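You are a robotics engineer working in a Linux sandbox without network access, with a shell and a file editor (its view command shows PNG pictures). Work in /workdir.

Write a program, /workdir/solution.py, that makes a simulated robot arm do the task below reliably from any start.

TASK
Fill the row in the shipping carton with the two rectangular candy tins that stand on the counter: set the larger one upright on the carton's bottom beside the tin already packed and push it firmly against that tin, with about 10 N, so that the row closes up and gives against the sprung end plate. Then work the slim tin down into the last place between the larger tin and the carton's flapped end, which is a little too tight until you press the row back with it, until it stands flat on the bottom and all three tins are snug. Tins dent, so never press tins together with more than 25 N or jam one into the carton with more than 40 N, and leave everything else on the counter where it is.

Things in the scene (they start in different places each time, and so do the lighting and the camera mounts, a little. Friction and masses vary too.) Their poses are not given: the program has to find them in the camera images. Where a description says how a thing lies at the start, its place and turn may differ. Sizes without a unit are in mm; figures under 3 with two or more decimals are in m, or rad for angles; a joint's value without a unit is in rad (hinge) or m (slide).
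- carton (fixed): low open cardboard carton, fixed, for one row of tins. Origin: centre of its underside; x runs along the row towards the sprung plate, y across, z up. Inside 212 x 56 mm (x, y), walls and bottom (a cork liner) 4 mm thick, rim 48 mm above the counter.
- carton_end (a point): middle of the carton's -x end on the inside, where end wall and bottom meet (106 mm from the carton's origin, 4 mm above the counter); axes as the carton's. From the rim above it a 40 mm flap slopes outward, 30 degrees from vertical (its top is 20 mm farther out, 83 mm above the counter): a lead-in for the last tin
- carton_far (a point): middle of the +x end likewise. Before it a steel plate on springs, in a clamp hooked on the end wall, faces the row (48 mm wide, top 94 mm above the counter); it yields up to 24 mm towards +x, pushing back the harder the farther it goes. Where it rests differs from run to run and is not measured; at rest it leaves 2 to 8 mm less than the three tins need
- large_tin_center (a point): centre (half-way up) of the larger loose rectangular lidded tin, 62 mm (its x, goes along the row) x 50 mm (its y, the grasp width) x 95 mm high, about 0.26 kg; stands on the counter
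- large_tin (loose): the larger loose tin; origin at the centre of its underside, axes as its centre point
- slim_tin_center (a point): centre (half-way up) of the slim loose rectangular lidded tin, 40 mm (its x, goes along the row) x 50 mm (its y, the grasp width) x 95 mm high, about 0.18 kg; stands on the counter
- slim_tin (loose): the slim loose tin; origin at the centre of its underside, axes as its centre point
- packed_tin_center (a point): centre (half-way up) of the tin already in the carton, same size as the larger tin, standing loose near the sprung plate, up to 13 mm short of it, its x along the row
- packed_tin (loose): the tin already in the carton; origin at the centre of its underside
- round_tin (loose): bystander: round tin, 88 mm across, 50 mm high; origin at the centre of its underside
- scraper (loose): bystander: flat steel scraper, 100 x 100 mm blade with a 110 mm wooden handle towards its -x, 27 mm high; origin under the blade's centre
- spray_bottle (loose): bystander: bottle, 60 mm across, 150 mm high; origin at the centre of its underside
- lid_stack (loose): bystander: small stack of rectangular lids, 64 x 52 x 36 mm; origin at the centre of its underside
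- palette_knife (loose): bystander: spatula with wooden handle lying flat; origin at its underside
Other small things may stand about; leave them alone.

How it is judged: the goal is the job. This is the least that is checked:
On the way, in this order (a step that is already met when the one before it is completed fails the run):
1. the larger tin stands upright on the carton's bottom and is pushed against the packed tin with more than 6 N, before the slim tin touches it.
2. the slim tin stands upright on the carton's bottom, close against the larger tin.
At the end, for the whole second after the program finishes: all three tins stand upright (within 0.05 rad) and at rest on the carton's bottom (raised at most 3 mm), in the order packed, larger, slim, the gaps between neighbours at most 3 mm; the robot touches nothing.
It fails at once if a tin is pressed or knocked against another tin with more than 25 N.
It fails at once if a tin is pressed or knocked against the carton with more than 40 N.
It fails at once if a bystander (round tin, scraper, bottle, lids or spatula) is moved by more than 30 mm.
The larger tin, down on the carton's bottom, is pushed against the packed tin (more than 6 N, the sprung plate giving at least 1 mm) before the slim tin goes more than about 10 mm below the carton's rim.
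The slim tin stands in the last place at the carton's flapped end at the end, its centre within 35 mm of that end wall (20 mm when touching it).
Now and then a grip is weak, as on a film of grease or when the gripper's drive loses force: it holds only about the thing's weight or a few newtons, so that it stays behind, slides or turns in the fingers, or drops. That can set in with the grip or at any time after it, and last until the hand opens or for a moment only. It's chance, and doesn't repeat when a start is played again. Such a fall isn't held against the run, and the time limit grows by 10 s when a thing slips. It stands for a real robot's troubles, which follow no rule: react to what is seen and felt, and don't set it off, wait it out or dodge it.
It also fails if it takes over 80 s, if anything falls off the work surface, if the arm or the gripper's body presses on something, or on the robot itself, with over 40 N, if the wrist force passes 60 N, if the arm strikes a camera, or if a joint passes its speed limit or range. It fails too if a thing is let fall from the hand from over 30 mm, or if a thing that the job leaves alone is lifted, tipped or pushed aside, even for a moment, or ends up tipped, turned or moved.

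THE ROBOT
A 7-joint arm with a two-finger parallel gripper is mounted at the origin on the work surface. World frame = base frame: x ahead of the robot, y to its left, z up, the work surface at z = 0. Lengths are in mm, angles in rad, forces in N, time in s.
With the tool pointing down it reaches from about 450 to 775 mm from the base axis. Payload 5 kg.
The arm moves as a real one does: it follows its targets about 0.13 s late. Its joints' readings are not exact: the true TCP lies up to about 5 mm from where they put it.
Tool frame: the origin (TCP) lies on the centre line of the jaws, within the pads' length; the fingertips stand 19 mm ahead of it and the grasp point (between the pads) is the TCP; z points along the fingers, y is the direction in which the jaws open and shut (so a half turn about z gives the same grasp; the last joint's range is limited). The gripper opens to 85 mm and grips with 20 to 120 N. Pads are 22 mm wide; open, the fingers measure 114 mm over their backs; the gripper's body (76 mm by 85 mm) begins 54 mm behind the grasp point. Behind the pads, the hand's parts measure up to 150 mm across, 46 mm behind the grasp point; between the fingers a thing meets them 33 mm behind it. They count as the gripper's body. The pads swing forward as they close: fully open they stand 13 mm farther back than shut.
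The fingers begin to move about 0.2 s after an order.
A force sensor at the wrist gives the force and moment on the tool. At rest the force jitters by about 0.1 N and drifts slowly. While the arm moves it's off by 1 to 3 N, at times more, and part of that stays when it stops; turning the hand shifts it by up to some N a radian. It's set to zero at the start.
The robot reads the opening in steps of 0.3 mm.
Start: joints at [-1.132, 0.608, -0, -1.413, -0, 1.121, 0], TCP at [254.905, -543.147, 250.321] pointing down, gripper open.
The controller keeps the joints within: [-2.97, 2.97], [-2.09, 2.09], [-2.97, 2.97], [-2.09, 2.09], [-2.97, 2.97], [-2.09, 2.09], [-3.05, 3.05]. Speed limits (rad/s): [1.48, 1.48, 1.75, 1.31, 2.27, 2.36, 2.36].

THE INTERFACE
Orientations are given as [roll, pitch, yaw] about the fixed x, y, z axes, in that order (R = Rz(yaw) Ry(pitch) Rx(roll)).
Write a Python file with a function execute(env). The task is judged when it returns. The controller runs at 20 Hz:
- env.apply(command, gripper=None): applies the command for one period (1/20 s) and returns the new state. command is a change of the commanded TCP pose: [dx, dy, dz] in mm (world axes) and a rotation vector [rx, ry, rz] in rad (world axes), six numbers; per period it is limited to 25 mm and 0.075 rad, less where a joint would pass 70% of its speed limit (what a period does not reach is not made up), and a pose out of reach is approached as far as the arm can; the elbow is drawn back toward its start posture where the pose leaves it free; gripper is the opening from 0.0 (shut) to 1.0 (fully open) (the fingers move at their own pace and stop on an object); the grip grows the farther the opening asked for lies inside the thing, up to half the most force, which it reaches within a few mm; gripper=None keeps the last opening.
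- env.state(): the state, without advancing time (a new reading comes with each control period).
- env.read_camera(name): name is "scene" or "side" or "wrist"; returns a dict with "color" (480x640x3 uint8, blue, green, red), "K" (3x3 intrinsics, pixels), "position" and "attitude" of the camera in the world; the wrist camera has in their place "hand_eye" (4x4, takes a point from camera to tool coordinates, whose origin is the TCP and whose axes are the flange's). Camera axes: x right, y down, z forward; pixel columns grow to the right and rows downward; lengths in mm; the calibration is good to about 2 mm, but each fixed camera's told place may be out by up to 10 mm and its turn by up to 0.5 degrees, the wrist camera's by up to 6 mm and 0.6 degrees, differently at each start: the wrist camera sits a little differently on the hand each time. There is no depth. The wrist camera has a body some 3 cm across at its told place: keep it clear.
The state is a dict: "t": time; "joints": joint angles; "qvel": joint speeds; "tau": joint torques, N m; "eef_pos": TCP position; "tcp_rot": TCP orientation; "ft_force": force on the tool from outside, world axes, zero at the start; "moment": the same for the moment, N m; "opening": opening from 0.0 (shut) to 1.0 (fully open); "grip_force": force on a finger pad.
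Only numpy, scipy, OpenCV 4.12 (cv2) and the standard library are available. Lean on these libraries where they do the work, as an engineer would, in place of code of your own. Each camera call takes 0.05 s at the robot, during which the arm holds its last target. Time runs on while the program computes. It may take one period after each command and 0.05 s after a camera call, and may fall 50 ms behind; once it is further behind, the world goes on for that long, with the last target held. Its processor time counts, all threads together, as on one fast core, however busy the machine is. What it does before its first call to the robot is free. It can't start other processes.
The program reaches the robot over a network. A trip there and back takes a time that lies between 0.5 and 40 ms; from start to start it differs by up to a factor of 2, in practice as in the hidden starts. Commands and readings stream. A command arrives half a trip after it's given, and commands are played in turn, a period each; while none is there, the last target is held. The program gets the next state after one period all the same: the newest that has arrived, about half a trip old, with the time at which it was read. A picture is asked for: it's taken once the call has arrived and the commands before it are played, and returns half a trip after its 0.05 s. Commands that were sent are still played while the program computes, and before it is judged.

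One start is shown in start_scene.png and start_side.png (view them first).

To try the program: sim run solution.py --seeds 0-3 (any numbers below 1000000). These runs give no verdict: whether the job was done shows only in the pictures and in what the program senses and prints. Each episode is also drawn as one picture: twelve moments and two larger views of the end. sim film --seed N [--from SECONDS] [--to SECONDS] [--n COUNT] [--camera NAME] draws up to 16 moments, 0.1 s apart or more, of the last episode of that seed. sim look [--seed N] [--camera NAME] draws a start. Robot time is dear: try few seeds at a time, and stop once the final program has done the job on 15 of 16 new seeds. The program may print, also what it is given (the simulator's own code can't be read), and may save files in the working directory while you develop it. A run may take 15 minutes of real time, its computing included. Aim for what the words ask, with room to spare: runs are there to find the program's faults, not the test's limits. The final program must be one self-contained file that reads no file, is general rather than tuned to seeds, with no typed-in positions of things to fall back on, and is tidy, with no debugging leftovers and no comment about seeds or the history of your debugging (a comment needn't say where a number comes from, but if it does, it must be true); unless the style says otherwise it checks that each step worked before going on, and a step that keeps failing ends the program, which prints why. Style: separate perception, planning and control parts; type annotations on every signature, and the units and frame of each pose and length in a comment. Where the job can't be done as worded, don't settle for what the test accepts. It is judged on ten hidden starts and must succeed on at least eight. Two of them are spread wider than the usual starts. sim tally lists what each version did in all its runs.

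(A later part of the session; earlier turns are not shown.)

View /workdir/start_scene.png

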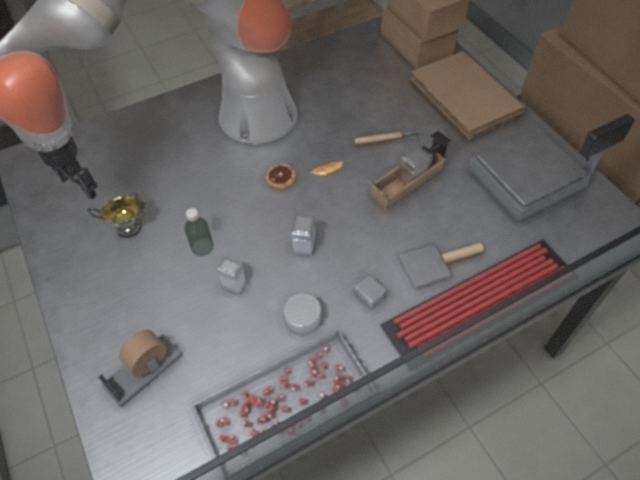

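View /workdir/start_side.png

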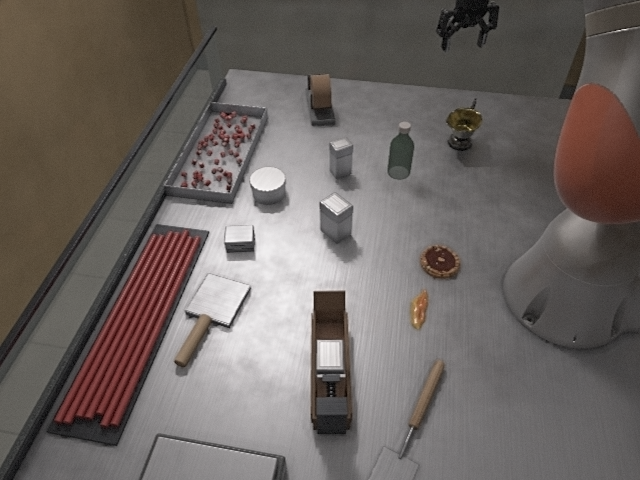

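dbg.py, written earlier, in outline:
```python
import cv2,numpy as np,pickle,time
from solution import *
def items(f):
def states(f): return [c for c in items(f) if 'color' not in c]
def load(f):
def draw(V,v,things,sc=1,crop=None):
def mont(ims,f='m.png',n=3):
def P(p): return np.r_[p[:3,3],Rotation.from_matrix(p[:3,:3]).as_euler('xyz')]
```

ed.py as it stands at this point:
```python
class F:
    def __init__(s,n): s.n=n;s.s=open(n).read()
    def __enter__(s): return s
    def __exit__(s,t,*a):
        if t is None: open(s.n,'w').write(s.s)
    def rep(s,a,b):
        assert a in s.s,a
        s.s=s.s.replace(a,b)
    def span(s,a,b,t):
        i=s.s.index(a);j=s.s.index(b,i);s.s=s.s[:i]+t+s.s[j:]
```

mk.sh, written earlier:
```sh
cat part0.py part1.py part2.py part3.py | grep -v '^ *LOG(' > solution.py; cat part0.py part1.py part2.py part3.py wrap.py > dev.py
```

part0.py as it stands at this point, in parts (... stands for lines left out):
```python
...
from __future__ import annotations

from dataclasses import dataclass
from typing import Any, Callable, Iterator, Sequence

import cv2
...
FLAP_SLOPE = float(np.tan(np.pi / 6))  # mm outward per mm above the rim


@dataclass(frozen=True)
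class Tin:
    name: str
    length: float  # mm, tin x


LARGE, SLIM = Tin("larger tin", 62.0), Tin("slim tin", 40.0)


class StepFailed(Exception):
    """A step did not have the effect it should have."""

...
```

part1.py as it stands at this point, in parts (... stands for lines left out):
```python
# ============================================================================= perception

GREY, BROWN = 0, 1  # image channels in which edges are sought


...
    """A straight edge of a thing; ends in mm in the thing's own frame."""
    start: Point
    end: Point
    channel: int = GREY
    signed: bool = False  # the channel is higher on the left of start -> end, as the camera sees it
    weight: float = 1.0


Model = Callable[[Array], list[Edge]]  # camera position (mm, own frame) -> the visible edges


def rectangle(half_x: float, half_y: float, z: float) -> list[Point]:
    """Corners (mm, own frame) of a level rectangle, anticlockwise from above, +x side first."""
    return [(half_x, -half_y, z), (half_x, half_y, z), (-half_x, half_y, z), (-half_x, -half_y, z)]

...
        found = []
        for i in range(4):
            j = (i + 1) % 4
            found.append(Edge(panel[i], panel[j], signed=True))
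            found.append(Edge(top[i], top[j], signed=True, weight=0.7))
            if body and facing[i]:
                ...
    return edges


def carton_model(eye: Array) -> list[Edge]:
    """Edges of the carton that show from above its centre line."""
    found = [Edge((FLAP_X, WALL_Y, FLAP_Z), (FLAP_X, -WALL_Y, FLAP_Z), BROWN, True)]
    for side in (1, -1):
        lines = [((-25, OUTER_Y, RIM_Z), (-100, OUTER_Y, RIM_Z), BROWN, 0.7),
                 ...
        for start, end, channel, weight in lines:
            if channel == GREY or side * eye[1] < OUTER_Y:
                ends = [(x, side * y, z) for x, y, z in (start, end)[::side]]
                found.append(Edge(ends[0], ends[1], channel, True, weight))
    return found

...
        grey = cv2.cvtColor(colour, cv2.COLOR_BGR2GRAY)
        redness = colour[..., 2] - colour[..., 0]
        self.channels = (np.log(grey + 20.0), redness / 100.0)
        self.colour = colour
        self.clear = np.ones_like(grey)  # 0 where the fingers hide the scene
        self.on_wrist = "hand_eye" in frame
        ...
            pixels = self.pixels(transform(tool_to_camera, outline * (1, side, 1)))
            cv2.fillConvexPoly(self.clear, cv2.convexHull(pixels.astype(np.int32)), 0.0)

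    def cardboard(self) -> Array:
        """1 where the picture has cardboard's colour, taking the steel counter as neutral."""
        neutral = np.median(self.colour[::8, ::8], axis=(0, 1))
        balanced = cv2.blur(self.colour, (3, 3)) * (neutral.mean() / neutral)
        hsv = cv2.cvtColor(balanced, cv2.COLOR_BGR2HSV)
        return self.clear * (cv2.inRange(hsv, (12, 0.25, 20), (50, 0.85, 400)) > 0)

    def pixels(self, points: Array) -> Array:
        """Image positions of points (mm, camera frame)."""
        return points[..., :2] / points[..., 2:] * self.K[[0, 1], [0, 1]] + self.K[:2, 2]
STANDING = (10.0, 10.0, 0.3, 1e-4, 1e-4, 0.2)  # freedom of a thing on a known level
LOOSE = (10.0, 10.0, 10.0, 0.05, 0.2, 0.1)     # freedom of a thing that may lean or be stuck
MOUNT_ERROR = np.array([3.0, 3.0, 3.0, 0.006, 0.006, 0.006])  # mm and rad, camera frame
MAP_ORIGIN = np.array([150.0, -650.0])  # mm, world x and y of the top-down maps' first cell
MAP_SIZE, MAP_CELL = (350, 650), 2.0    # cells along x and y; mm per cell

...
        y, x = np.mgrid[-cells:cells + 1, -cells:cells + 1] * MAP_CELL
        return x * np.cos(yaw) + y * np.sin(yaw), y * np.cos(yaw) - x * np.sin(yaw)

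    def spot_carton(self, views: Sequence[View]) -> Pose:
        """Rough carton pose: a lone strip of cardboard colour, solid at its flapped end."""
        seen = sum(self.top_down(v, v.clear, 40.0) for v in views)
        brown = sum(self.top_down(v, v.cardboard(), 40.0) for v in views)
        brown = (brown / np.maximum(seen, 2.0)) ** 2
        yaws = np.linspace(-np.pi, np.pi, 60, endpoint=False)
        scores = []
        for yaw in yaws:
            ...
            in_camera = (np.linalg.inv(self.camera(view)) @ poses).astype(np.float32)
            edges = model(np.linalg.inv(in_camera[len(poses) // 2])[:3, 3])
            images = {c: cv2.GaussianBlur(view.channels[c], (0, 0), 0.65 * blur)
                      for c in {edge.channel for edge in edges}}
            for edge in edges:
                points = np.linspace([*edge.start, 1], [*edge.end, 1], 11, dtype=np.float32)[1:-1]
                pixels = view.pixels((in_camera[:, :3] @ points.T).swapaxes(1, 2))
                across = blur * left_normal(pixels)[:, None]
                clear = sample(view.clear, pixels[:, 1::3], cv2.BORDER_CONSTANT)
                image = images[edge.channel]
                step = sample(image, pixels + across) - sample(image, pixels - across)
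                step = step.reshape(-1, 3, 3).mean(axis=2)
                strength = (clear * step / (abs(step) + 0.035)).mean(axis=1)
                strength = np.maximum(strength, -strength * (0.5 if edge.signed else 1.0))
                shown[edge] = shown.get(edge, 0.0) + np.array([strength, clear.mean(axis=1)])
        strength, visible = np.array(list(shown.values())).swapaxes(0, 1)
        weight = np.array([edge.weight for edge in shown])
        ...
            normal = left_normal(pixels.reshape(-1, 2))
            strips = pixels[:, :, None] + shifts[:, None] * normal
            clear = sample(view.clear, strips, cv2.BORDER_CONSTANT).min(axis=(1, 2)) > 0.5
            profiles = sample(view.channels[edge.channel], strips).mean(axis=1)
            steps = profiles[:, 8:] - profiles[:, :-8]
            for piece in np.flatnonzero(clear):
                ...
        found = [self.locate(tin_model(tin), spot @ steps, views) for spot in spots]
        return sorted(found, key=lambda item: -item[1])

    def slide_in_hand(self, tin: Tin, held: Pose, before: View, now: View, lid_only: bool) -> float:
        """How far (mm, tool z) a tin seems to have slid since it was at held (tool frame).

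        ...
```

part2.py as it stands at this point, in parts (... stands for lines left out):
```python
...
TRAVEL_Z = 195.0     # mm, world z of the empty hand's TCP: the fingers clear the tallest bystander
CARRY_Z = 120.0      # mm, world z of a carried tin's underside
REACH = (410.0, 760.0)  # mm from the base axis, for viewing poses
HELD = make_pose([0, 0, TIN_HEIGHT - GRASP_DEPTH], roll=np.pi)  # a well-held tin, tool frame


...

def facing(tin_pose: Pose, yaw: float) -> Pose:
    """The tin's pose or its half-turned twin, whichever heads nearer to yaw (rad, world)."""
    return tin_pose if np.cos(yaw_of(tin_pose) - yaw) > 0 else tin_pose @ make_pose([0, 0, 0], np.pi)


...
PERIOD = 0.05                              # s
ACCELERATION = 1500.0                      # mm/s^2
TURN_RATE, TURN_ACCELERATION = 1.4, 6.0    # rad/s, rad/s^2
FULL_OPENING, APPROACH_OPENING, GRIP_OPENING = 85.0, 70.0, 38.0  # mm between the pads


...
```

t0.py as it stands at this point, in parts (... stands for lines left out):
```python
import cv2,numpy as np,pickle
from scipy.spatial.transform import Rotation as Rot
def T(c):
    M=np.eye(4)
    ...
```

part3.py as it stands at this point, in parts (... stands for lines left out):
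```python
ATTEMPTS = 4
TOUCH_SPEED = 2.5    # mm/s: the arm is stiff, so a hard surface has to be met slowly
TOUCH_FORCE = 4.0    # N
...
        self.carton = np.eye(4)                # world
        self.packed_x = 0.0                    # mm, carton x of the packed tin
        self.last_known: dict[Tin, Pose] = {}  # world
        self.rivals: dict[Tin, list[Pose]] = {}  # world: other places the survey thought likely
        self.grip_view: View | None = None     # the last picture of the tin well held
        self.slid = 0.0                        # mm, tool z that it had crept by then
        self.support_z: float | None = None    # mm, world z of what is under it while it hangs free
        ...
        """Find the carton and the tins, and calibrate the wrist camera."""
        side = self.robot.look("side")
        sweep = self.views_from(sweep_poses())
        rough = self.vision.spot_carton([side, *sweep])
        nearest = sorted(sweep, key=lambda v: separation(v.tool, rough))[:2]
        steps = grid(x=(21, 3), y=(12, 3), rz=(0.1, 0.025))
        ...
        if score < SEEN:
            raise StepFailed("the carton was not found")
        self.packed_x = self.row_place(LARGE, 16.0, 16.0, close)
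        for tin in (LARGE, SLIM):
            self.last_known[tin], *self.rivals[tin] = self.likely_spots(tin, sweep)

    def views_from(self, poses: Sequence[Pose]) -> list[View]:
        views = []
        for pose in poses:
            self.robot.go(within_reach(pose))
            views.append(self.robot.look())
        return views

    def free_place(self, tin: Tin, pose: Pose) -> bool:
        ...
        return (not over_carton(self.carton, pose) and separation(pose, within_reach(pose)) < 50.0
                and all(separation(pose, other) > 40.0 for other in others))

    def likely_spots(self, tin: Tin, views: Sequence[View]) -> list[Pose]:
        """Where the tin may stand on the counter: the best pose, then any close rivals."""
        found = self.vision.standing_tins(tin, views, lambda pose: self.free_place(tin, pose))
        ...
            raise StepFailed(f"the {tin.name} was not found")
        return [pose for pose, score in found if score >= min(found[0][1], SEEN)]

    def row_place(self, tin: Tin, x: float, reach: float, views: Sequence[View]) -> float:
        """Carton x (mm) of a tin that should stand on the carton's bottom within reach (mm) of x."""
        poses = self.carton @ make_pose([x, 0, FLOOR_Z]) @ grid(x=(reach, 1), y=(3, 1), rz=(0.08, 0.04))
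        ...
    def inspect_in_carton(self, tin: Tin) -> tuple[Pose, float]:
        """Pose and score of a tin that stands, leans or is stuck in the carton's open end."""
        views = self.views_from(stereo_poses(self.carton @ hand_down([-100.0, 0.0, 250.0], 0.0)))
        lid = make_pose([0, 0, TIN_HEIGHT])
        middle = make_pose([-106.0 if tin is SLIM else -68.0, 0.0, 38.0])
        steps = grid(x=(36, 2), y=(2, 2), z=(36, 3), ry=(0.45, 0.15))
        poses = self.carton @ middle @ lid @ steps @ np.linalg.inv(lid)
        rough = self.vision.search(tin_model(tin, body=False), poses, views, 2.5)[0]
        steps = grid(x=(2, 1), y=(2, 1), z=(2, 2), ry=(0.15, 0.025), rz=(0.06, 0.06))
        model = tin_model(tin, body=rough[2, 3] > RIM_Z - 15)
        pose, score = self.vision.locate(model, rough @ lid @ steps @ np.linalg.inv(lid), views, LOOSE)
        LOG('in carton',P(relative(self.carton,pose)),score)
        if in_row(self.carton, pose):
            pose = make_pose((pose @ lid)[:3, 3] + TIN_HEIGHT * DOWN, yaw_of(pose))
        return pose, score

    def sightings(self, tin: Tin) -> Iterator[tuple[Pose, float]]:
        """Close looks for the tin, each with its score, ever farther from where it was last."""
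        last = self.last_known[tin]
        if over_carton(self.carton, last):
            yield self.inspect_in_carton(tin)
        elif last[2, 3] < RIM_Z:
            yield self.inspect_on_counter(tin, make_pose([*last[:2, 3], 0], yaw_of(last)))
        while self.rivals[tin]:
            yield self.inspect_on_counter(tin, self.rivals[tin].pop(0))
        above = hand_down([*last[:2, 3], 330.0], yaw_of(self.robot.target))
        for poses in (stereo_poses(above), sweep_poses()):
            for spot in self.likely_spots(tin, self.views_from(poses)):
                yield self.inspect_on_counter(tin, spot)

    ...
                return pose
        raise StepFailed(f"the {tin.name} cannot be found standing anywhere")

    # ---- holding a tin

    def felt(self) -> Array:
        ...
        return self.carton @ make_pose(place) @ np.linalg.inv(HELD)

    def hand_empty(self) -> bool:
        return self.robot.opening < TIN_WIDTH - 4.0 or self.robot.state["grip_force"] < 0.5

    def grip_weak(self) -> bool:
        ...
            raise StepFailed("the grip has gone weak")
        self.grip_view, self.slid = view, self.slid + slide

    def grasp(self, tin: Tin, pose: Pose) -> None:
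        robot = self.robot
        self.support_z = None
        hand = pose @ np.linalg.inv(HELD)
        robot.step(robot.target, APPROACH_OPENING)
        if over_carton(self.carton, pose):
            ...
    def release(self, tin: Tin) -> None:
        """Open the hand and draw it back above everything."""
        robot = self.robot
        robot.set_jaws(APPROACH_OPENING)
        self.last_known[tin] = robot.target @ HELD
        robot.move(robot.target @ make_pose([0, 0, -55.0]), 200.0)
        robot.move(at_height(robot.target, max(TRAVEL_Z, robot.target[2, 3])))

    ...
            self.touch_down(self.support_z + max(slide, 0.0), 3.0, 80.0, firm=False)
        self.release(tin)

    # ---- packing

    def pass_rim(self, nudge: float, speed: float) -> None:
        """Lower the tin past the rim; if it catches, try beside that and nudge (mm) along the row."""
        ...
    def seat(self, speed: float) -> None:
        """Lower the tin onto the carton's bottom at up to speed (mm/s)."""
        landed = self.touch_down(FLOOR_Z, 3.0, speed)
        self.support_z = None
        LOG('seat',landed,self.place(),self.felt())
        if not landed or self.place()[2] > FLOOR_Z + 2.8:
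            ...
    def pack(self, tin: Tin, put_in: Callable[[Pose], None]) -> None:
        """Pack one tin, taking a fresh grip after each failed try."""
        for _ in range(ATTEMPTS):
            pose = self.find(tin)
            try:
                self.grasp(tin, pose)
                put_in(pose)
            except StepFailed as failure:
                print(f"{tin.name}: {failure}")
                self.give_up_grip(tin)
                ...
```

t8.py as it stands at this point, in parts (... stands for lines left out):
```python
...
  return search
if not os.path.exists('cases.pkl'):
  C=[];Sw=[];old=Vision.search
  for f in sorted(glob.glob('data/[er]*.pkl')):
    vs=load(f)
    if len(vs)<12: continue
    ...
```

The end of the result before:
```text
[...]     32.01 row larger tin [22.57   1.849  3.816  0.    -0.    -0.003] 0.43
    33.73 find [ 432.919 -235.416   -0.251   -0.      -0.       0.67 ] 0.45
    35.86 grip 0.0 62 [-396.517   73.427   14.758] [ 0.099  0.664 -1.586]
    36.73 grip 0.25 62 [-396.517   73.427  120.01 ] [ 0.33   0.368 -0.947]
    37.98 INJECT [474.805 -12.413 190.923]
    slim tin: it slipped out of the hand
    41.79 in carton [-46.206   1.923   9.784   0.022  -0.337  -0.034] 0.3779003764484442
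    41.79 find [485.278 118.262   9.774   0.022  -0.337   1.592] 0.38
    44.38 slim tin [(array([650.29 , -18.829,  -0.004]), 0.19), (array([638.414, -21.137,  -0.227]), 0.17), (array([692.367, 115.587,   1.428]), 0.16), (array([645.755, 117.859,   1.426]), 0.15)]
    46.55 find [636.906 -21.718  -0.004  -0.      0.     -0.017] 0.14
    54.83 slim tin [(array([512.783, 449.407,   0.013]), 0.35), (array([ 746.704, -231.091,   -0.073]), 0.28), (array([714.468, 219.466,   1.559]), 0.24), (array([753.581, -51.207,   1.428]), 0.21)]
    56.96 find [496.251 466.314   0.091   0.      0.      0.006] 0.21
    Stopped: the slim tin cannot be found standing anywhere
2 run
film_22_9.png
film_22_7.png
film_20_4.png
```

```bash
cd /workdir; python3 -c "
from dbg import *
a=load('data/e344058.pkl');b=load('data/e375848.pkl')
at=lambda vs,t:min(vs,key=lambda v:abs(v.t-t)).img
z=lambda im:cv2.resize(im[150:330,170:410],(640,480),interpolation=2)
mont([at(a,51),at(a,52.5),at(a,60),at(b,40),at(b,43),at(b,44),at(b,32),z(at(b,33.7)),b[2].img])
for s in states('data/e344058.pkl'):
  if 17.5<s['t']<18.5 or 23.3<s['t']<24.3: print(round(s['t'],2),s['eef_pos'],s['ft_force'],round(s['opening']*85,1),round(s['grip_force'],1))
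"
```

View /workdir/m.png

```text
17.52 [492.043 -40.754  70.979] [-0.758 -0.172 -0.282] 58.2 0.0
17.57 [492.063 -40.754  70.958] [-0.65  -0.073  0.128] 50.8 0.0
17.62 [492.29  -40.783  71.137] [-0.269  0.381  5.866] 49.1 62.4
17.68 [492.286 -40.77   71.128] [-1.029 -0.074  8.581] 49.1 63.0
17.73 [492.283 -40.777  71.12 ] [-1.298  0.184  8.431] 49.1 63.0
17.83 [492.255 -40.759  71.106] [-0.283  0.023  3.843] 49.1 62.9
17.88 [492.071 -40.75   71.358] [-1.198  0.087 -3.281] 49.7 25.3
17.93 [491.943 -40.751  72.605] [-0.797  0.235 -1.092] 49.7 20.3
18.05 [492.123 -40.735  72.306] [-0.879  0.222  2.156] 49.7 18.4
18.1 [492.109 -40.745  71.835] [-1.003  0.142  1.72 ] 49.7 18.4
18.15 [492.105 -40.739  71.601] [-1.349  0.281  1.918] 49.7 18.4
18.2 [492.098 -40.742  71.487] [-1.155  0.112  2.048] 49.7 18.4
18.25 [492.098 -40.739  71.439] [-1.254 -0.025  1.943] 49.7 18.4
18.37 [492.101 -40.746  71.406] [-1.366 -0.041  2.203] 49.7 18.4
18.42 [492.112 -40.745  71.375] [-1.392  0.008  2.08 ] 49.7 18.4
18.47 [492.101 -40.742  71.297] [-1.373  0.14   1.972] 49.7 18.4
23.33 [491.996 -40.642  70.898] [-0.898 -0.107  7.818] 49.1 62.7
23.38 [492.001 -40.641  70.9  ] [-1.143  0.154  7.73 ] 49.1 62.7
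23.5 [491.977 -40.65   70.883] [-0.356 -0.282  3.698] 49.1 62.5
23.55 [491.803 -40.634  71.151] [-0.966  0.036 -4.1  ] 49.4 30.4
23.6 [491.646 -40.612  72.383] [-0.649  0.086 -1.643] 49.7 24.2
23.71 [491.859 -40.611  72.204] [-0.646  0.323  1.773] 49.7 21.9
23.76 [491.845 -40.623  71.699] [-0.335  0.284  1.866] 49.7 21.9
23.81 [491.845 -40.625  71.429] [-0.419  0.261  1.931] 49.7 21.9
23.86 [491.839 -40.628  71.303] [-0.585  0.373  1.795] 49.7 21.9
23.91 [491.837 -40.631  71.246] [-0.845  0.101  1.82 ] 49.7 21.9
24.02 [491.834 -40.631  71.202] [-1.058  0.188  1.994] 49.7 21.9
24.07 [491.859 -40.621  71.233] [ 0.473 -0.068  8.057] 49.1 60.9
24.12 [491.937 -40.621  71.25 ] [-2.859  0.779 12.404] 49.1 61.2
24.18 [491.919 -40.619  71.273] [-1.78   0.506  7.942] 49.1 61.2
24.23 [491.892 -40.622  71.287] [-1.177  0.52   4.71 ] 49.1 61.0
24.27 [491.891 -40.626  71.297] [-0.797  0.444  3.309] 49.1 61.2
```

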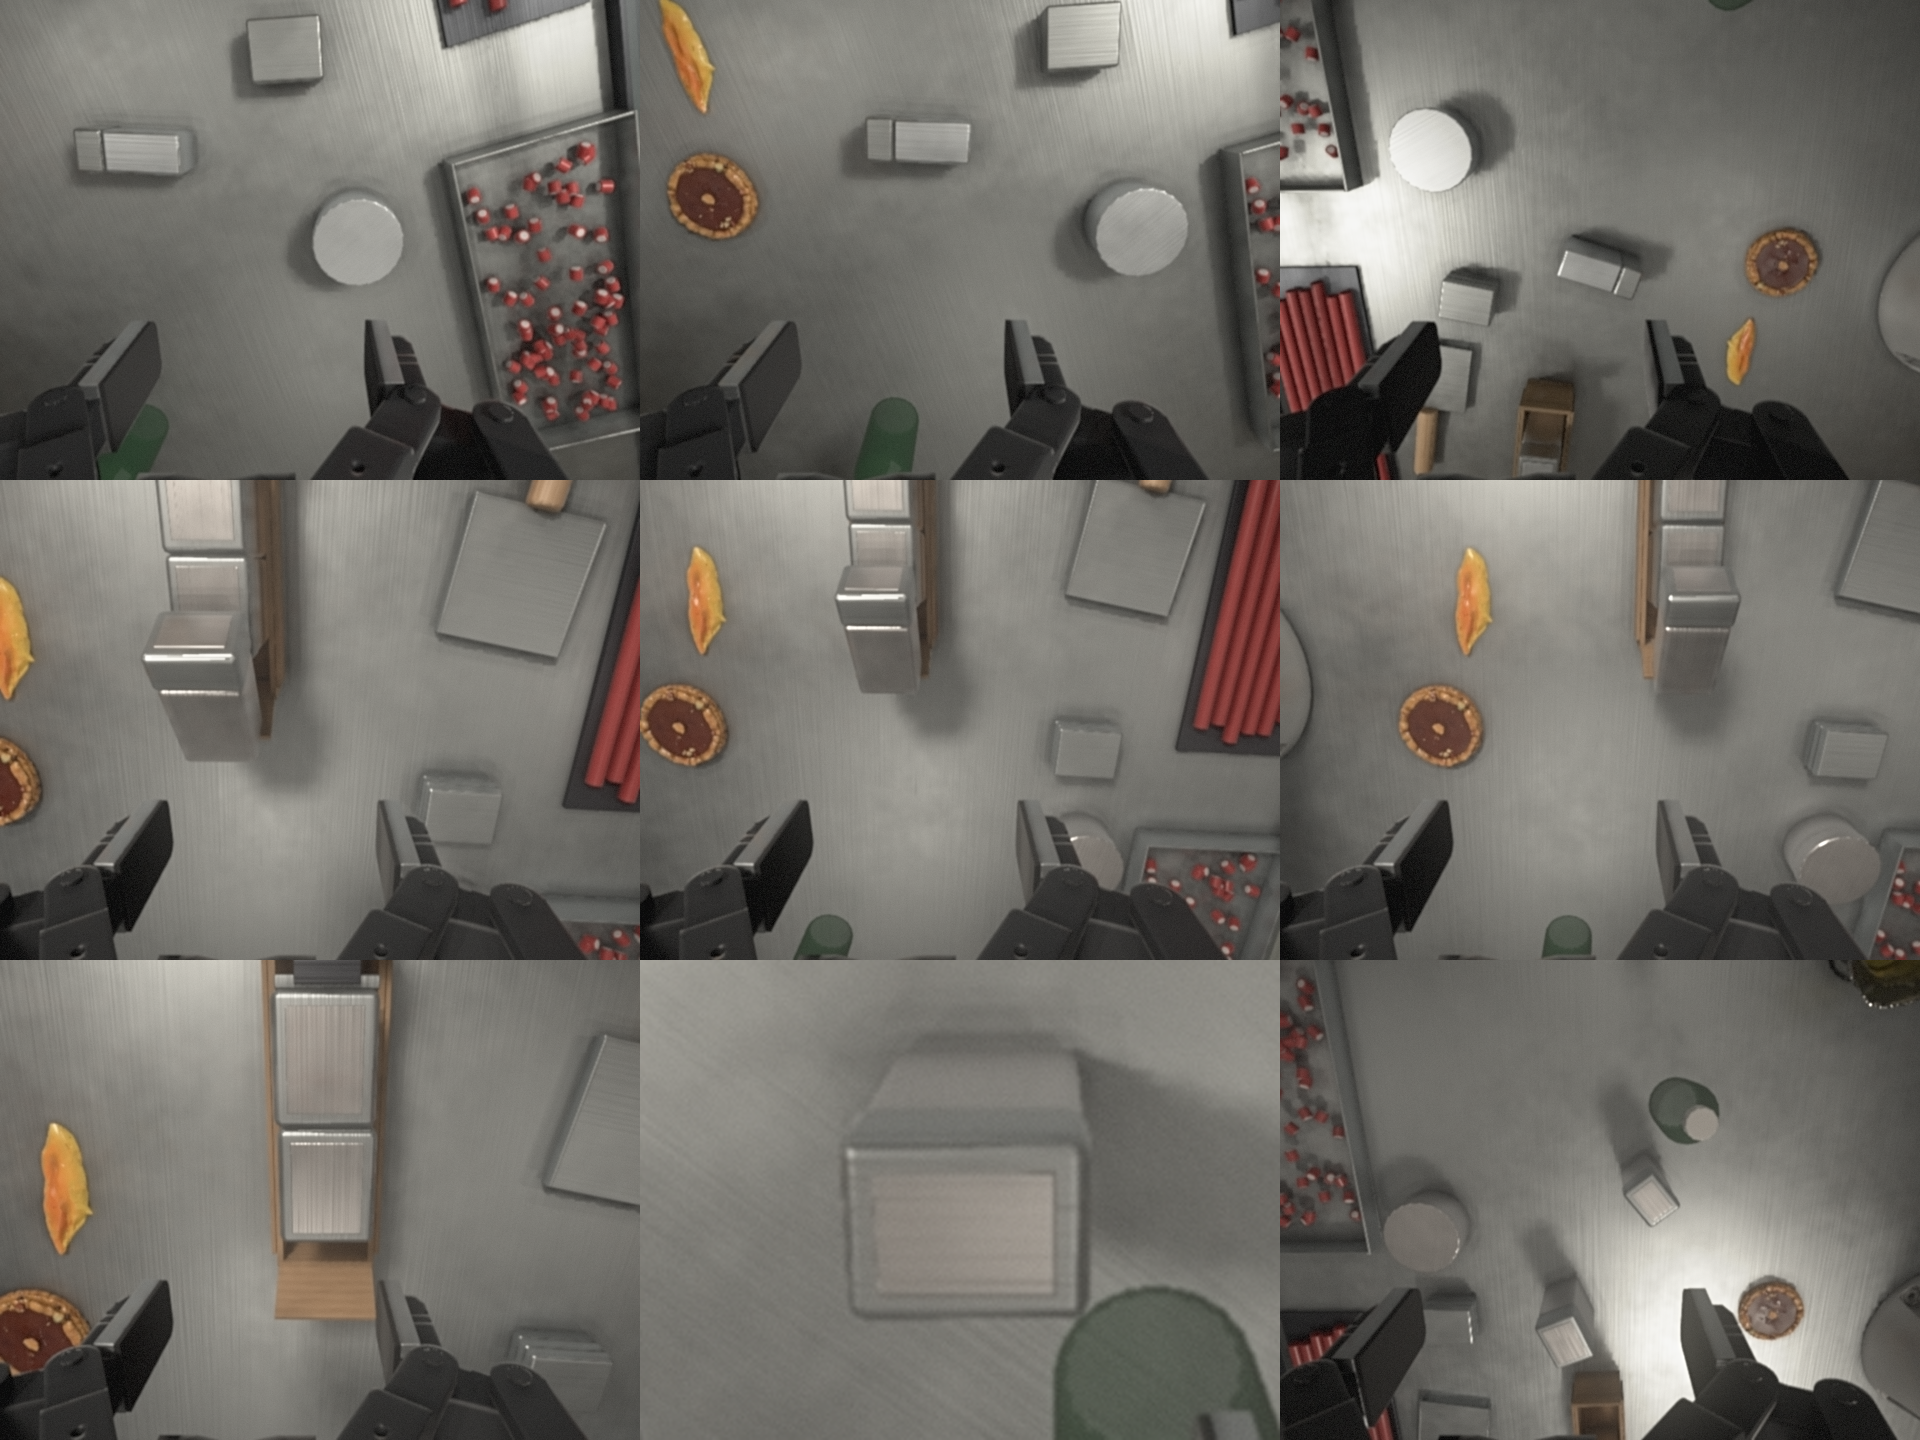

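```bash
cd /workdir; cp data/e344058.pkl lying.pkl; cp data/e375848.pkl bridge.pkl; python3 - <<'E'
from ed import F
with F('part0.py') as f:
    f.rep('''class StepFailed''','''@dataclass(frozen=True)
class Fallen:
    """A tin lying on its side."""
    pose: Pose     # world; origin on the counter under its middle, x towards its lid, z up
    width: float   # mm, level and across it
    height: float  # mm above the counter


class StepFailed''')
with F('part1.py') as f:
    f.rep("GREY, BROWN = 0, 1 ","GREY, BROWN, TINT = 0, 1, 2 ")
    f.rep("    channel: int = GREY\n","    channels: tuple[int, ...] = (GREY,)  # it shows in at least one of these\n")
    f.rep("# the channel is higher on the left of start -> end, as the camera sees it","# the first channel is usually higher left of start -> end in the picture")
    f.rep("Edge(panel[i], panel[j], signed=True)","Edge(panel[i], panel[j], (GREY, TINT), signed=True)")
    f.rep("FLAP_Z), BROWN, True)","FLAP_Z), (BROWN,), True)")
    f.rep("ends[1], channel, True","ends[1], (channel,), True")
    f.span("        redness =","        self.colour",'''        blue, green, red = cv2.split(colour)
        tint = cv2.GaussianBlur((red - green) / (grey + 20.0), (0, 0), 0.8)
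        self.channels = (np.log(grey + 20.0), (red - blue) / 100.0, 2.5 * tint)
''')
    f.rep("{edge.channel for edge in edges}","{c for edge in edges for c in edge.channels}")
    f.span("                image = images[edge.channel]","                shown[edge] =",'''                strength = np.zeros(len(poses))
                for c in edge.channels:
                    step = sample(images[c], pixels + across) - sample(images[c], pixels - across)
                    step = step.reshape(-1, 3, 3).mean(axis=2)
                    rise = (clear * step / (abs(step) + 0.035)).mean(axis=1)
                    strength = np.maximum(strength, edge.contrast(c, rise))
''')
    f.rep('''    weight: float = 1.0

''','''    weight: float = 1.0

    def contrast(self, channel: int, rise: Array) -> Array:
        """How much a rise of the channel towards the left speaks for this edge."""
        reverse = 0.5 if self.signed and channel == self.channels[0] else 1.0
        return np.maximum(rise, -reverse * rise)

''')
    f.span("            profiles = sample","                peak =",'''            steps = np.zeros((4, len(shifts) - 8))
            for channel in edge.channels:
                profiles = sample(view.channels[channel], strips).mean(axis=1)
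                steps = np.maximum(steps, edge.contrast(channel, profiles[:, 8:] - profiles[:, :-8]))
            for piece in np.flatnonzero(clear):
                step = steps[piece]
''')
    f.rep("def carton_model",'''def fallen_model(width: float, height: float) -> Model:
    """Edges of the upper face of a tin lying on its side (mm, frame as in Fallen)."""
    top = rectangle(TIN_HEIGHT / 2 - SHOULDER_INSET, width / 2 - SHOULDER_INSET, height - 0.5)
    return lambda eye: [Edge(top[i - 1], top[i], signed=True) for i in range(4)]


def carton_model''')
    f.rep("    def slide_in_hand",'''    def fallen_tin(self, tin: Tin, views: Sequence[View],
                   free: Callable[[Pose], bool]) -> tuple[Fallen | None, float]:
        """The likeliest way for the tin to be lying at a free place of the counter, and its score."""
        steps = grid(x=(6, 1.5), y=(6, 1.5), rz=(0.08, 0.04))
        found: list[tuple[Fallen | None, float]] = [(None, 0.0)]
        for width, height in ((tin.length, TIN_WIDTH), (TIN_WIDTH, tin.length)):
            size = (TIN_HEIGHT - 2 * SHOULDER_INSET, width - 2 * SHOULDER_INSET)
            x = SKIRT_Z - TIN_HEIGHT / 2  # mm, own frame: the seam that tells the lid's end
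            seam = [Edge((x, -width / 2, height), (x, width / 2, height))]
            for spot in list(filter(free, self.spot_rectangles(views, [size], height, 12)))[:2]:
                pose, score = self.locate(fallen_model(width, height), spot @ steps, views)
                for way in (pose, pose @ HALF_TURN):
                    shown = [self.edge_points(lambda eye: seam, way, v, 3)[:, 7].sum() / 4 for v in views]
                    found.append((Fallen(way, width, height), 0.8 * score + 0.1 * sum(sorted(shown)[-2:])))
        return max(found, key=lambda item: item[1])

    def slide_in_hand''')
with F('part0.py') as f:
    f.rep("\n\n@dataclass(frozen=True)\nclass Tin","HALF_TURN = np.diag([-1.0, -1.0, 1.0, 1.0])  # about a thing's own z axis\n\n\n@dataclass(frozen=True)\nclass Tin")
with F('part2.py') as f:
    f.rep("tin_pose @ make_pose([0, 0, 0], np.pi)","tin_pose @ HALF_TURN")
    f.rep("HELD = make_pose","SHOULDER = np.array([0.0, 0.0, 360.0])  # mm, world\nWRIST = np.array([0.0, 0.0, -280.0])    # mm, tool frame\nHELD = make_pose")
    f.rep("def path(",'''def resting_poses(tin: Tin) -> Array:
    """Poses (carton frame) in which the tin may stand, lean or be stuck in the carton's open end."""
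    centres = make_pose([-85.0, 0.0, 90.0], pitch=0.15) @ grid(
        x=(54, 3), y=(3, 3), z=(39, 3), ry=(0.75, 0.125))
    x, z = centres[:, 0, 3], centres[:, 2, 3]
    poses = centres @ make_pose([0, 0, -TIN_HEIGHT / 2])
    gap_end = END_X + SLIM.length + 6 + (LARGE.length if tin is LARGE else 0.0)  # mm, carton x
    clear_of_row = (x + tin.length / 2 < gap_end) | (z > FLOOR_Z + TIN_HEIGHT)
    clear_of_flap = x - tin.length / 2 > END_X - 4 - FLAP_SLOPE * (z - RIM_Z)
    return poses[clear_of_row & clear_of_flap]


def elbow_room(hand: Pose, obstacles: Array) -> float:
    """Level distance (mm) from a leaning hand to the nearest of the obstacles (mm, world x and y).

    It is 0 if the arm cannot take the pose.
    """
    wrist = transform(hand, WRIST)
    outward = np.hypot(*wrist[:2]) - np.hypot(*hand[:2, 3])
    if not 430.0 < np.linalg.norm(wrist - SHOULDER) < 740.0 or outward > 120.0:
        return 0.0
    return float(cdist(transform(hand, np.linspace(0 * WRIST, WRIST, 8))[:, :2], obstacles).min())


def righting_moves(fallen: Fallen, spare: Pose, obstacles: Array) -> tuple[list[tuple[Pose, Pose]], Pose]:
    """TCP poses (pick, place) that stand a fallen tin up, and the pose of its foot afterwards.

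    The hand takes the lid's end at a slant and swings it through a quarter turn.  Where it has no
    room for that, the tin is first laid down another way, there or at the spare place.
    """
    level = hand_down([0, 0, max(fallen.height - 20.0, 26.0)], np.pi)
    slanted = make_pose([25.0, 0, max(fallen.height - 16.0, 26.0)], np.pi, -0.7, np.pi)
    raised = make_pose([fallen.height / 2, 0, TIN_HEIGHT / 2], pitch=-np.pi / 2) @ slanted

    def roomy(start: Pose, hand: Pose) -> Pose:
        """The tin pose nearest to start at which the hand (in the tin's frame) has room."""
        turns = sorted(np.linspace(-np.pi, np.pi, 21), key=abs)
        options = [make_pose([*place[:2, 3], 0], yaw_of(start) + turn)
                   for place in (start, spare) for turn in turns]
        best = max(options, key=lambda pose: min(elbow_room(pose @ hand, obstacles), 110.0))
        if elbow_room(best @ hand, obstacles) < 90.0:
            raise StepFailed("there is no room to stand it up")
        return best

    lying = roomy(fallen.pose, slanted)
    standing = roomy(lying, raised)
    moves = [(lying @ slanted, standing @ raised)]
    if not np.allclose(lying[:2], fallen.pose[:2], atol=0.01):
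        outward = sum(np.cos(yaw_of(pose @ level) - bearing(pose)) for pose in (fallen.pose, lying))
        level = level if outward > 0 else HALF_TURN @ level  # keeps the last joint off its limits
        moves.insert(0, (fallen.pose @ level, lying @ level))
    return moves, standing @ make_pose([0, 0, 0], 0.0 if fallen.width == TIN_WIDTH else np.pi / 2)


def path(''')
with F('part0.py') as f:
    f.rep("from scipy.spatial.transform","from scipy.spatial.distance import cdist\nfrom scipy.spatial.transform")
with F('part1.py') as f:
    f.span("    def cardboard","    def pixels",'''    def coloured(self, low: Point, high: Point) -> Array:
        """1 where hue, saturation and value are in range, taking the steel counter as neutral."""
        neutral = np.median(self.colour[::8, ::8], axis=(0, 1))
        balanced = cv2.blur(self.colour, (3, 3)) * (neutral.mean() / neutral)
        return self.clear * (cv2.inRange(cv2.cvtColor(balanced, cv2.COLOR_BGR2HSV), low, high) > 0)

''')
    f.span("    def spot_carton","        yaws = np.linspace(-np.pi",'''    def colour_map(self, views: Sequence[View], colour: tuple[Point, Point], height: float) -> Array:
        """Top-down map at a height (mm, world z) of how well the views agree on a colour."""
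        seen = sum(self.top_down(v, v.clear, height) for v in views)
        votes = sum(self.top_down(v, v.coloured(*colour), height) for v in views)
        return (votes / np.maximum(seen, 2.0)) ** 2

    def spot_bottle(self, views: Sequence[View]) -> Pose:
        """Rough pose of the bottle, the one bystander tall enough to be in a leaning hand's way."""
        green = cv2.GaussianBlur(self.colour_map(views, BOTTLE_GREEN, 60.0), (0, 0), 10)
        return self.peaks(green[None], np.zeros(1), 1)[0]

    def spot_carton(self, views: Sequence[View]) -> Pose:
        """Rough carton pose: a lone strip of cardboard colour, solid at its flapped end."""
        brown = self.colour_map(views, CARDBOARD, 40.0)
''')
    f.rep("MAP_ORIGIN = np","CARDBOARD = ((12, 0.25, 20), (50, 0.85, 400))     # hue (degrees), saturation and value ranges\nBOTTLE_GREEN = ((90, 0.12, 20), (170, 1.0, 400))\nMAP_ORIGIN = np")
with F('part3.py') as f:
    f.rep("ATTEMPTS = 4","ATTEMPTS = 6")
    f.rep("        rough = self.vision.spot_carton([side, *sweep])","        self.overview = [side, *sweep]\n        rough = self.vision.spot_carton(self.overview)")
    f.rep("        self.rivals: dict","        self.first_seen: dict[Tin, Pose] = {}  # world\n        self.overview: list[View] = []\n        self.rivals: dict")
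    f.span("        for tin in (LARGE, SLIM):\n            self.last","    def views_from",'''        for tin in (LARGE, SLIM):
            found = self.vision.standing_tins(tin, sweep, partial(self.free_place, tin))
            LOG(tin.name,[(P(p)[[0,1,5]].round(2),round(s,2)) for p,s in found])
            if not found:
                raise StepFailed(f"the {tin.name} was not found")
            self.last_known[tin] = found[0][0]
            self.rivals[tin] = [pose for pose, score in found[1:] if score > found[0][1] - 0.15]

''')
    f.span("    def likely_spots","    def row_place","")
    f.span("        lid = make_pose","        LOG('in carton'",'''        lid = make_pose([0, 0, TIN_HEIGHT])
        rough = self.vision.search(tin_model(tin, body=False), self.carton @ resting_poses(tin),
                                   views, 2.5)[0]
        model = tin_model(tin, body=rough[2, 3] > RIM_Z - 15)
        coarse, fine = (lid @ steps @ np.linalg.inv(lid) for steps in (
            grid(x=(3, 1.5), y=(3, 1.5), z=(6, 3), ry=(0.2, 0.05), rz=(0.08, 0.08)),
            grid(x=(1, 1), y=(1, 1), z=(2, 2), ry=(0.1, 0.025), rz=(0.04, 0.04))))
        rough = self.vision.search(model, rough @ coarse, views, 2.0)[0]
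        pose, score = self.vision.locate(model, rough @ fine, views, LOOSE)
''')
    f.rep("def sightings(self, tin: Tin) -> Iterator[tuple[Pose, float]]","def sightings(self, tin: Tin) -> Iterator[tuple[Pose | Fallen, float]]")
    f.rep("elif last[2, 3] < RIM_Z:","elif abs(last[2, 3]) < 20.0:")
    f.span("            for spot in self.likely_spots","    # ---- holding",'''            views = self.views_from(poses)
            standing = self.vision.standing_tins(tin, views, partial(self.free_place, tin))
            fallen, score = self.vision.fallen_tin(tin, views, partial(self.free_place, tin))
            LOG('search',[(P(p)[[0,1,5]].round(2),round(s,2)) for p,s in standing],fallen and (P(fallen.pose),fallen.width),score)
            if score > max([SEEN_FALLEN] + [rival for _, rival in standing]):
                yield fallen, score
            for spot, score in standing:
                if score > SEEN - 0.05:
                    yield self.inspect_on_counter(tin, spot)
            if separation(last, self.carton) < 250.0:
                yield self.inspect_in_carton(tin)

    def find(self, tin: Tin) -> Pose | Fallen:
        for found, score in self.sightings(tin):
            LOG('find',P(getattr(found,'pose',found)),round(score,2))
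            if score >= SEEN:
                self.rivals[tin].clear()
                self.first_seen.setdefault(tin, found.pose if isinstance(found, Fallen) else found)
                return found
        raise StepFailed(f"the {tin.name} cannot be found")

''')
    f.span("    def grasp(","    def carry",'''    def grasp(self, hand: Pose, width: float) -> None:
        """Come in along the fingers to a TCP pose and close on a thing of the given width (mm)."""
        robot = self.robot
        self.support_z = None
        robot.step(robot.target, width + JAW_CLEARANCE)
        if abs(relative(hand, robot.target)[:2, 3]).max() > 4.0 or tilt_of(relative(hand, robot.target)) > 0.05:
            ready = hand @ make_pose([0, 0, -65.0])
            robot.move(at_height(ready, max(ready[2, 3], TRAVEL_Z)))
            robot.reach(ready)
        self.tare = robot.force
        if not robot.move(hand, 160.0, lambda: np.linalg.norm(self.felt()) > 12.0):
            raise StepFailed("the fingers met something on the way down")
        robot.set_jaws(width - SQUEEZE)
        self.grip_width = width
        if abs(robot.opening - width) > 4.0:
            raise StepFailed(f"the jaws closed to {robot.opening:.0f} mm")
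        self.grip_view, self.slid = robot.look(), 0.0

''')
    f.rep("self.robot.opening < TIN_WIDTH - 4.0","self.robot.opening < self.grip_width - 4.0")
    f.rep("set_jaws(APPROACH_OPENING)","set_jaws(self.grip_width + JAW_CLEARANCE)")
    f.rep("        self.grip_view: View","        self.grip_width = TIN_WIDTH            # mm, tool y\n        self.grip_view: View")
    f.rep("    # ---- packing\n",'''    def stand_up(self, tin: Tin, fallen: Fallen) -> None:
        """Put a fallen tin back on its foot."""
        robot = self.robot
        tall = [self.vision.spot_bottle(self.overview),
                *(pose for other, pose in self.last_known.items() if other is not tin),
                *(self.carton @ make_pose([x, 0, 0]) for x in (END_X, 0.0, -END_X))]
        moves, standing = righting_moves(fallen, self.first_seen[tin], np.array(tall)[:, :2, 3])
        LOG('moves',tall[0][:2,3],[(P(a),P(b)) for a,b in moves])
        for pick, place in moves:
            self.grasp(pick, fallen.width)
            if not robot.move(at_height(pick, TRAVEL_Z), 250.0, self.grip_weak):
                self.tare = robot.wait(3)
                self.touch_down((pick @ HELD)[2, 3], 3.0, 60.0, firm=False)
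                raise StepFailed("the grip has gone weak")
            robot.reach(at_height(place, TRAVEL_Z))
            self.tare = robot.force
            if not self.touch_down((place @ HELD)[2, 3], 4.0, 180.0):
                raise StepFailed("it did not come down on the counter")
            LOG('righted',robot.target[2,3]-place[2,3],self.felt(),robot.state['joints'])
            self.release(tin)
        self.last_known[tin] = standing

    # ---- packing
''')
    f.rep('''            pose = self.find(tin)
            try:
                self.grasp(tin, pose)
                put_in(pose)
''','''            found = self.find(tin)
            try:
                if isinstance(found, Fallen):
                    self.stand_up(tin, found)
                    continue
                self.grasp(found @ np.linalg.inv(HELD), TIN_WIDTH)
                put_in(found)
''')
    f.rep("        self.last_known[tin] = robot.target @ HELD\n","        self.last_known[tin], self.support_z = robot.target @ HELD, None\n")
    f.rep("        self.support_z = None\n        robot.step(robot.target, width","        robot.step(robot.target, width")
with F('part2.py') as f:
    f.rep("FULL_OPENING, APPROACH_OPENING, GRIP_OPENING = 85.0, 70.0, 38.0  # mm between the pads","FULL_OPENING = 85.0                        # mm between the pads\nJAW_CLEARANCE, SQUEEZE = 20.0, 12.0        # mm by which the jaws are ordered wider, narrower than a tin")
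with F('part0.py') as f:
    f.rep("from typing","from functools import partial\nfrom typing")
E
sh mk.sh; cat > t9.py <<'E'
from dbg import *
import glob,multiprocessing as mp
cv2.setNumThreads(1)
def one(f):
    vs=load(f);n=sum(1 for v in vs[1:8] if v.tool[2,3]>390)
    if len(vs)<11: return ''
    p=Packer(None);V=p.vision;sweep=vs[1:n+1];r=V.spot_carton(vs[:n+1]);near=sorted(sweep,key=lambda v:separation(v.tool,r))[:2]
    r=V.locate(carton_model,r@grid(x=(21, 3), y=(12, 3), rz=(0.1, 0.025)),near,blur=2.0)[0]
    p.carton,s=V.calibrate(r,vs[n+1:n+4]+near);o=f'{f} carton {s:.2f} bottle {V.spot_bottle(vs[:n+1])[:2,3]}'
    for tin in (LARGE,SLIM):
        r=V.standing_tins(tin,sweep,partial(p.free_place,tin));p.last_known[tin]=r[0][0]
        o+=f'\n   {[round(s,2) for _,s in r]} fallen {V.fallen_tin(tin,sweep,partial(p.free_place,None))[1]:.2f}'
        for v in vs[9:]:
            if abs(v.tool[2,3]-195)<.5 and separation(v.tool,r[0][0])<4:
                p.views_from=lambda _:[v];q,s=p.inspect_on_counter(tin,r[0][0]);o+=f' close {s:.2f} {P(relative(facing(r[0][0],yaw_of(q)),q))[[0,1,5]].round(2)}'
    return o
for r in mp.get_context('fork').Pool(4).map(one,sorted(glob.glob('data/[er]*.pkl'))): print(r)
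def su(f):
    vs=load(f);p=Packer(None);p.vision,p.carton=setup(vs[:1]+vs[2:]);return p,vs
p,vs=su('lying.pkl');t=time.process_time();f,s=p.vision.fallen_tin(SLIM,[v for v in vs if 50<v.t<53],partial(p.free_place,SLIM));print(P(f.pose),f.width,s,time.process_time()-t)
p,vs=su('bridge.pkl');p.views_from=lambda _:[v for v in vs if 39<v.t<42];t=time.process_time();q,s=p.inspect_in_carton(SLIM);print(P(relative(p.carton,q)),s,time.process_time()-t)
mont([draw(p.vision,v,[(tin_model(SLIM),q)],1.5) for v in p.views_from(0)],n=2)
E
OMP_NUM_THREADS=1 python3 t9.py
```

View /workdir/m.png

```text
data/e343981.pkl carton 0.83 bottle [ 322. -300.]
   [0.65, 0.3, 0.27, 0.25] fallen 0.37 close 0.72 [0.34 0.1  0.01]
   [0.74, 0.37, 0.36, 0.24] fallen 0.53 close 0.55 [-0.04  0.22  0.01]
data/e344058.pkl carton 0.72 bottle [ 350. -358.]
   [0.64, 0.49, 0.29, 0.27] fallen 0.50 close 0.62 [-0.3   0.48  0.  ] close 0.62 [-0.36  0.77  0.01] close 0.62 [-0.31  1.    0.02]
   [0.63, 0.35, 0.25, 0.23] fallen 0.50 close 0.64 [-0.94  1.1  -0.01]
data/e360537.pkl carton 0.83 bottle [ 336. -352.]
   [0.58, 0.32, 0.29, 0.26] fallen 0.43 close 0.65 [-1.42  0.18 -0.  ]
   [0.65, 0.33, 0.27, 0.22] fallen 0.40 close 0.51 [-0.83  0.62 -0.  ] close 0.50 [-0.09  1.    0.01]
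data/e361989.pkl carton 0.76 bottle [ 316. -360.]
   [0.67, 0.38, 0.26, 0.21] fallen 0.43 close 0.56 [-0.47  0.15  0.01]
   [0.67, 0.33, 0.26, 0.24] fallen 0.41 close 0.52 [-1.05 -0.8   0.01] close 0.55 [-0.84 -0.23 -0.  ]
data/e375848.pkl carton 0.76 bottle [ 398. -322.]
   [0.59, 0.41, 0.32, 0.31] fallen 0.57 close 0.57 [-1.35 -1.08  0.  ]
   [0.55, 0.36, 0.24, 0.23] fallen 0.51 close 0.51 [0.31 0.14 0.01]
data/e376962.pkl carton 0.67 bottle [ 352. -360.]
   [0.62, 0.38, 0.31, 0.3] fallen 0.47 close 0.68 [0.11 0.5  0.01]
   [0.61, 0.45, 0.36, 0.3] fallen 0.50 close 0.59 [-0.76 -0.43  0.01]
data/e378605.pkl carton 0.74 bottle [ 314. -338.]
   [0.68, 0.41, 0.31, 0.3] fallen 0.38 close 0.73 [0.07 0.24 0.01]
   [0.67, 0.29, 0.26, 0.24] fallen 0.51 close 0.58 [0.2  0.29 0.02]
data/r342935.pkl carton 0.68 bottle [ 346. -342.]
   [0.65, 0.43, 0.36, 0.28] fallen 0.39 close 0.60 [-0.46  0.7   0.  ]
   [0.7, 0.44, 0.39, 0.38] fallen 0.62 close 0.70 [-0.58  0.16  0.01]
data/r363157.pkl carton 0.74 bottle [ 352. -288.]
   [0.57, 0.29, 0.29, 0.22] fallen 0.39 close 0.62 [ 0.34 -0.1   0.  ]
   [0.62, 0.36, 0.28, 0.26] fallen 0.37 close 0.54 [-0.44 -0.03  0.01]
data/r363478.pkl carton 0.80 bottle [ 326. -356.]
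   [0.71, 0.37, 0.33, 0.21] fallen 0.51 close 0.61 [-1.25  0.4   0.  ]
   [0.73, 0.37, 0.34, 0.3] fallen 0.50 close 0.73 [-0.48  0.12  0.  ]
[483.446 -52.625  -0.309  -0.      0.      2.799] 40.0 0.8065992690210886 0.649005649
[-127.294   -0.902   86.951   -0.039    0.999   -0.031] 0.45477720056970905 0.3177428630000003
```

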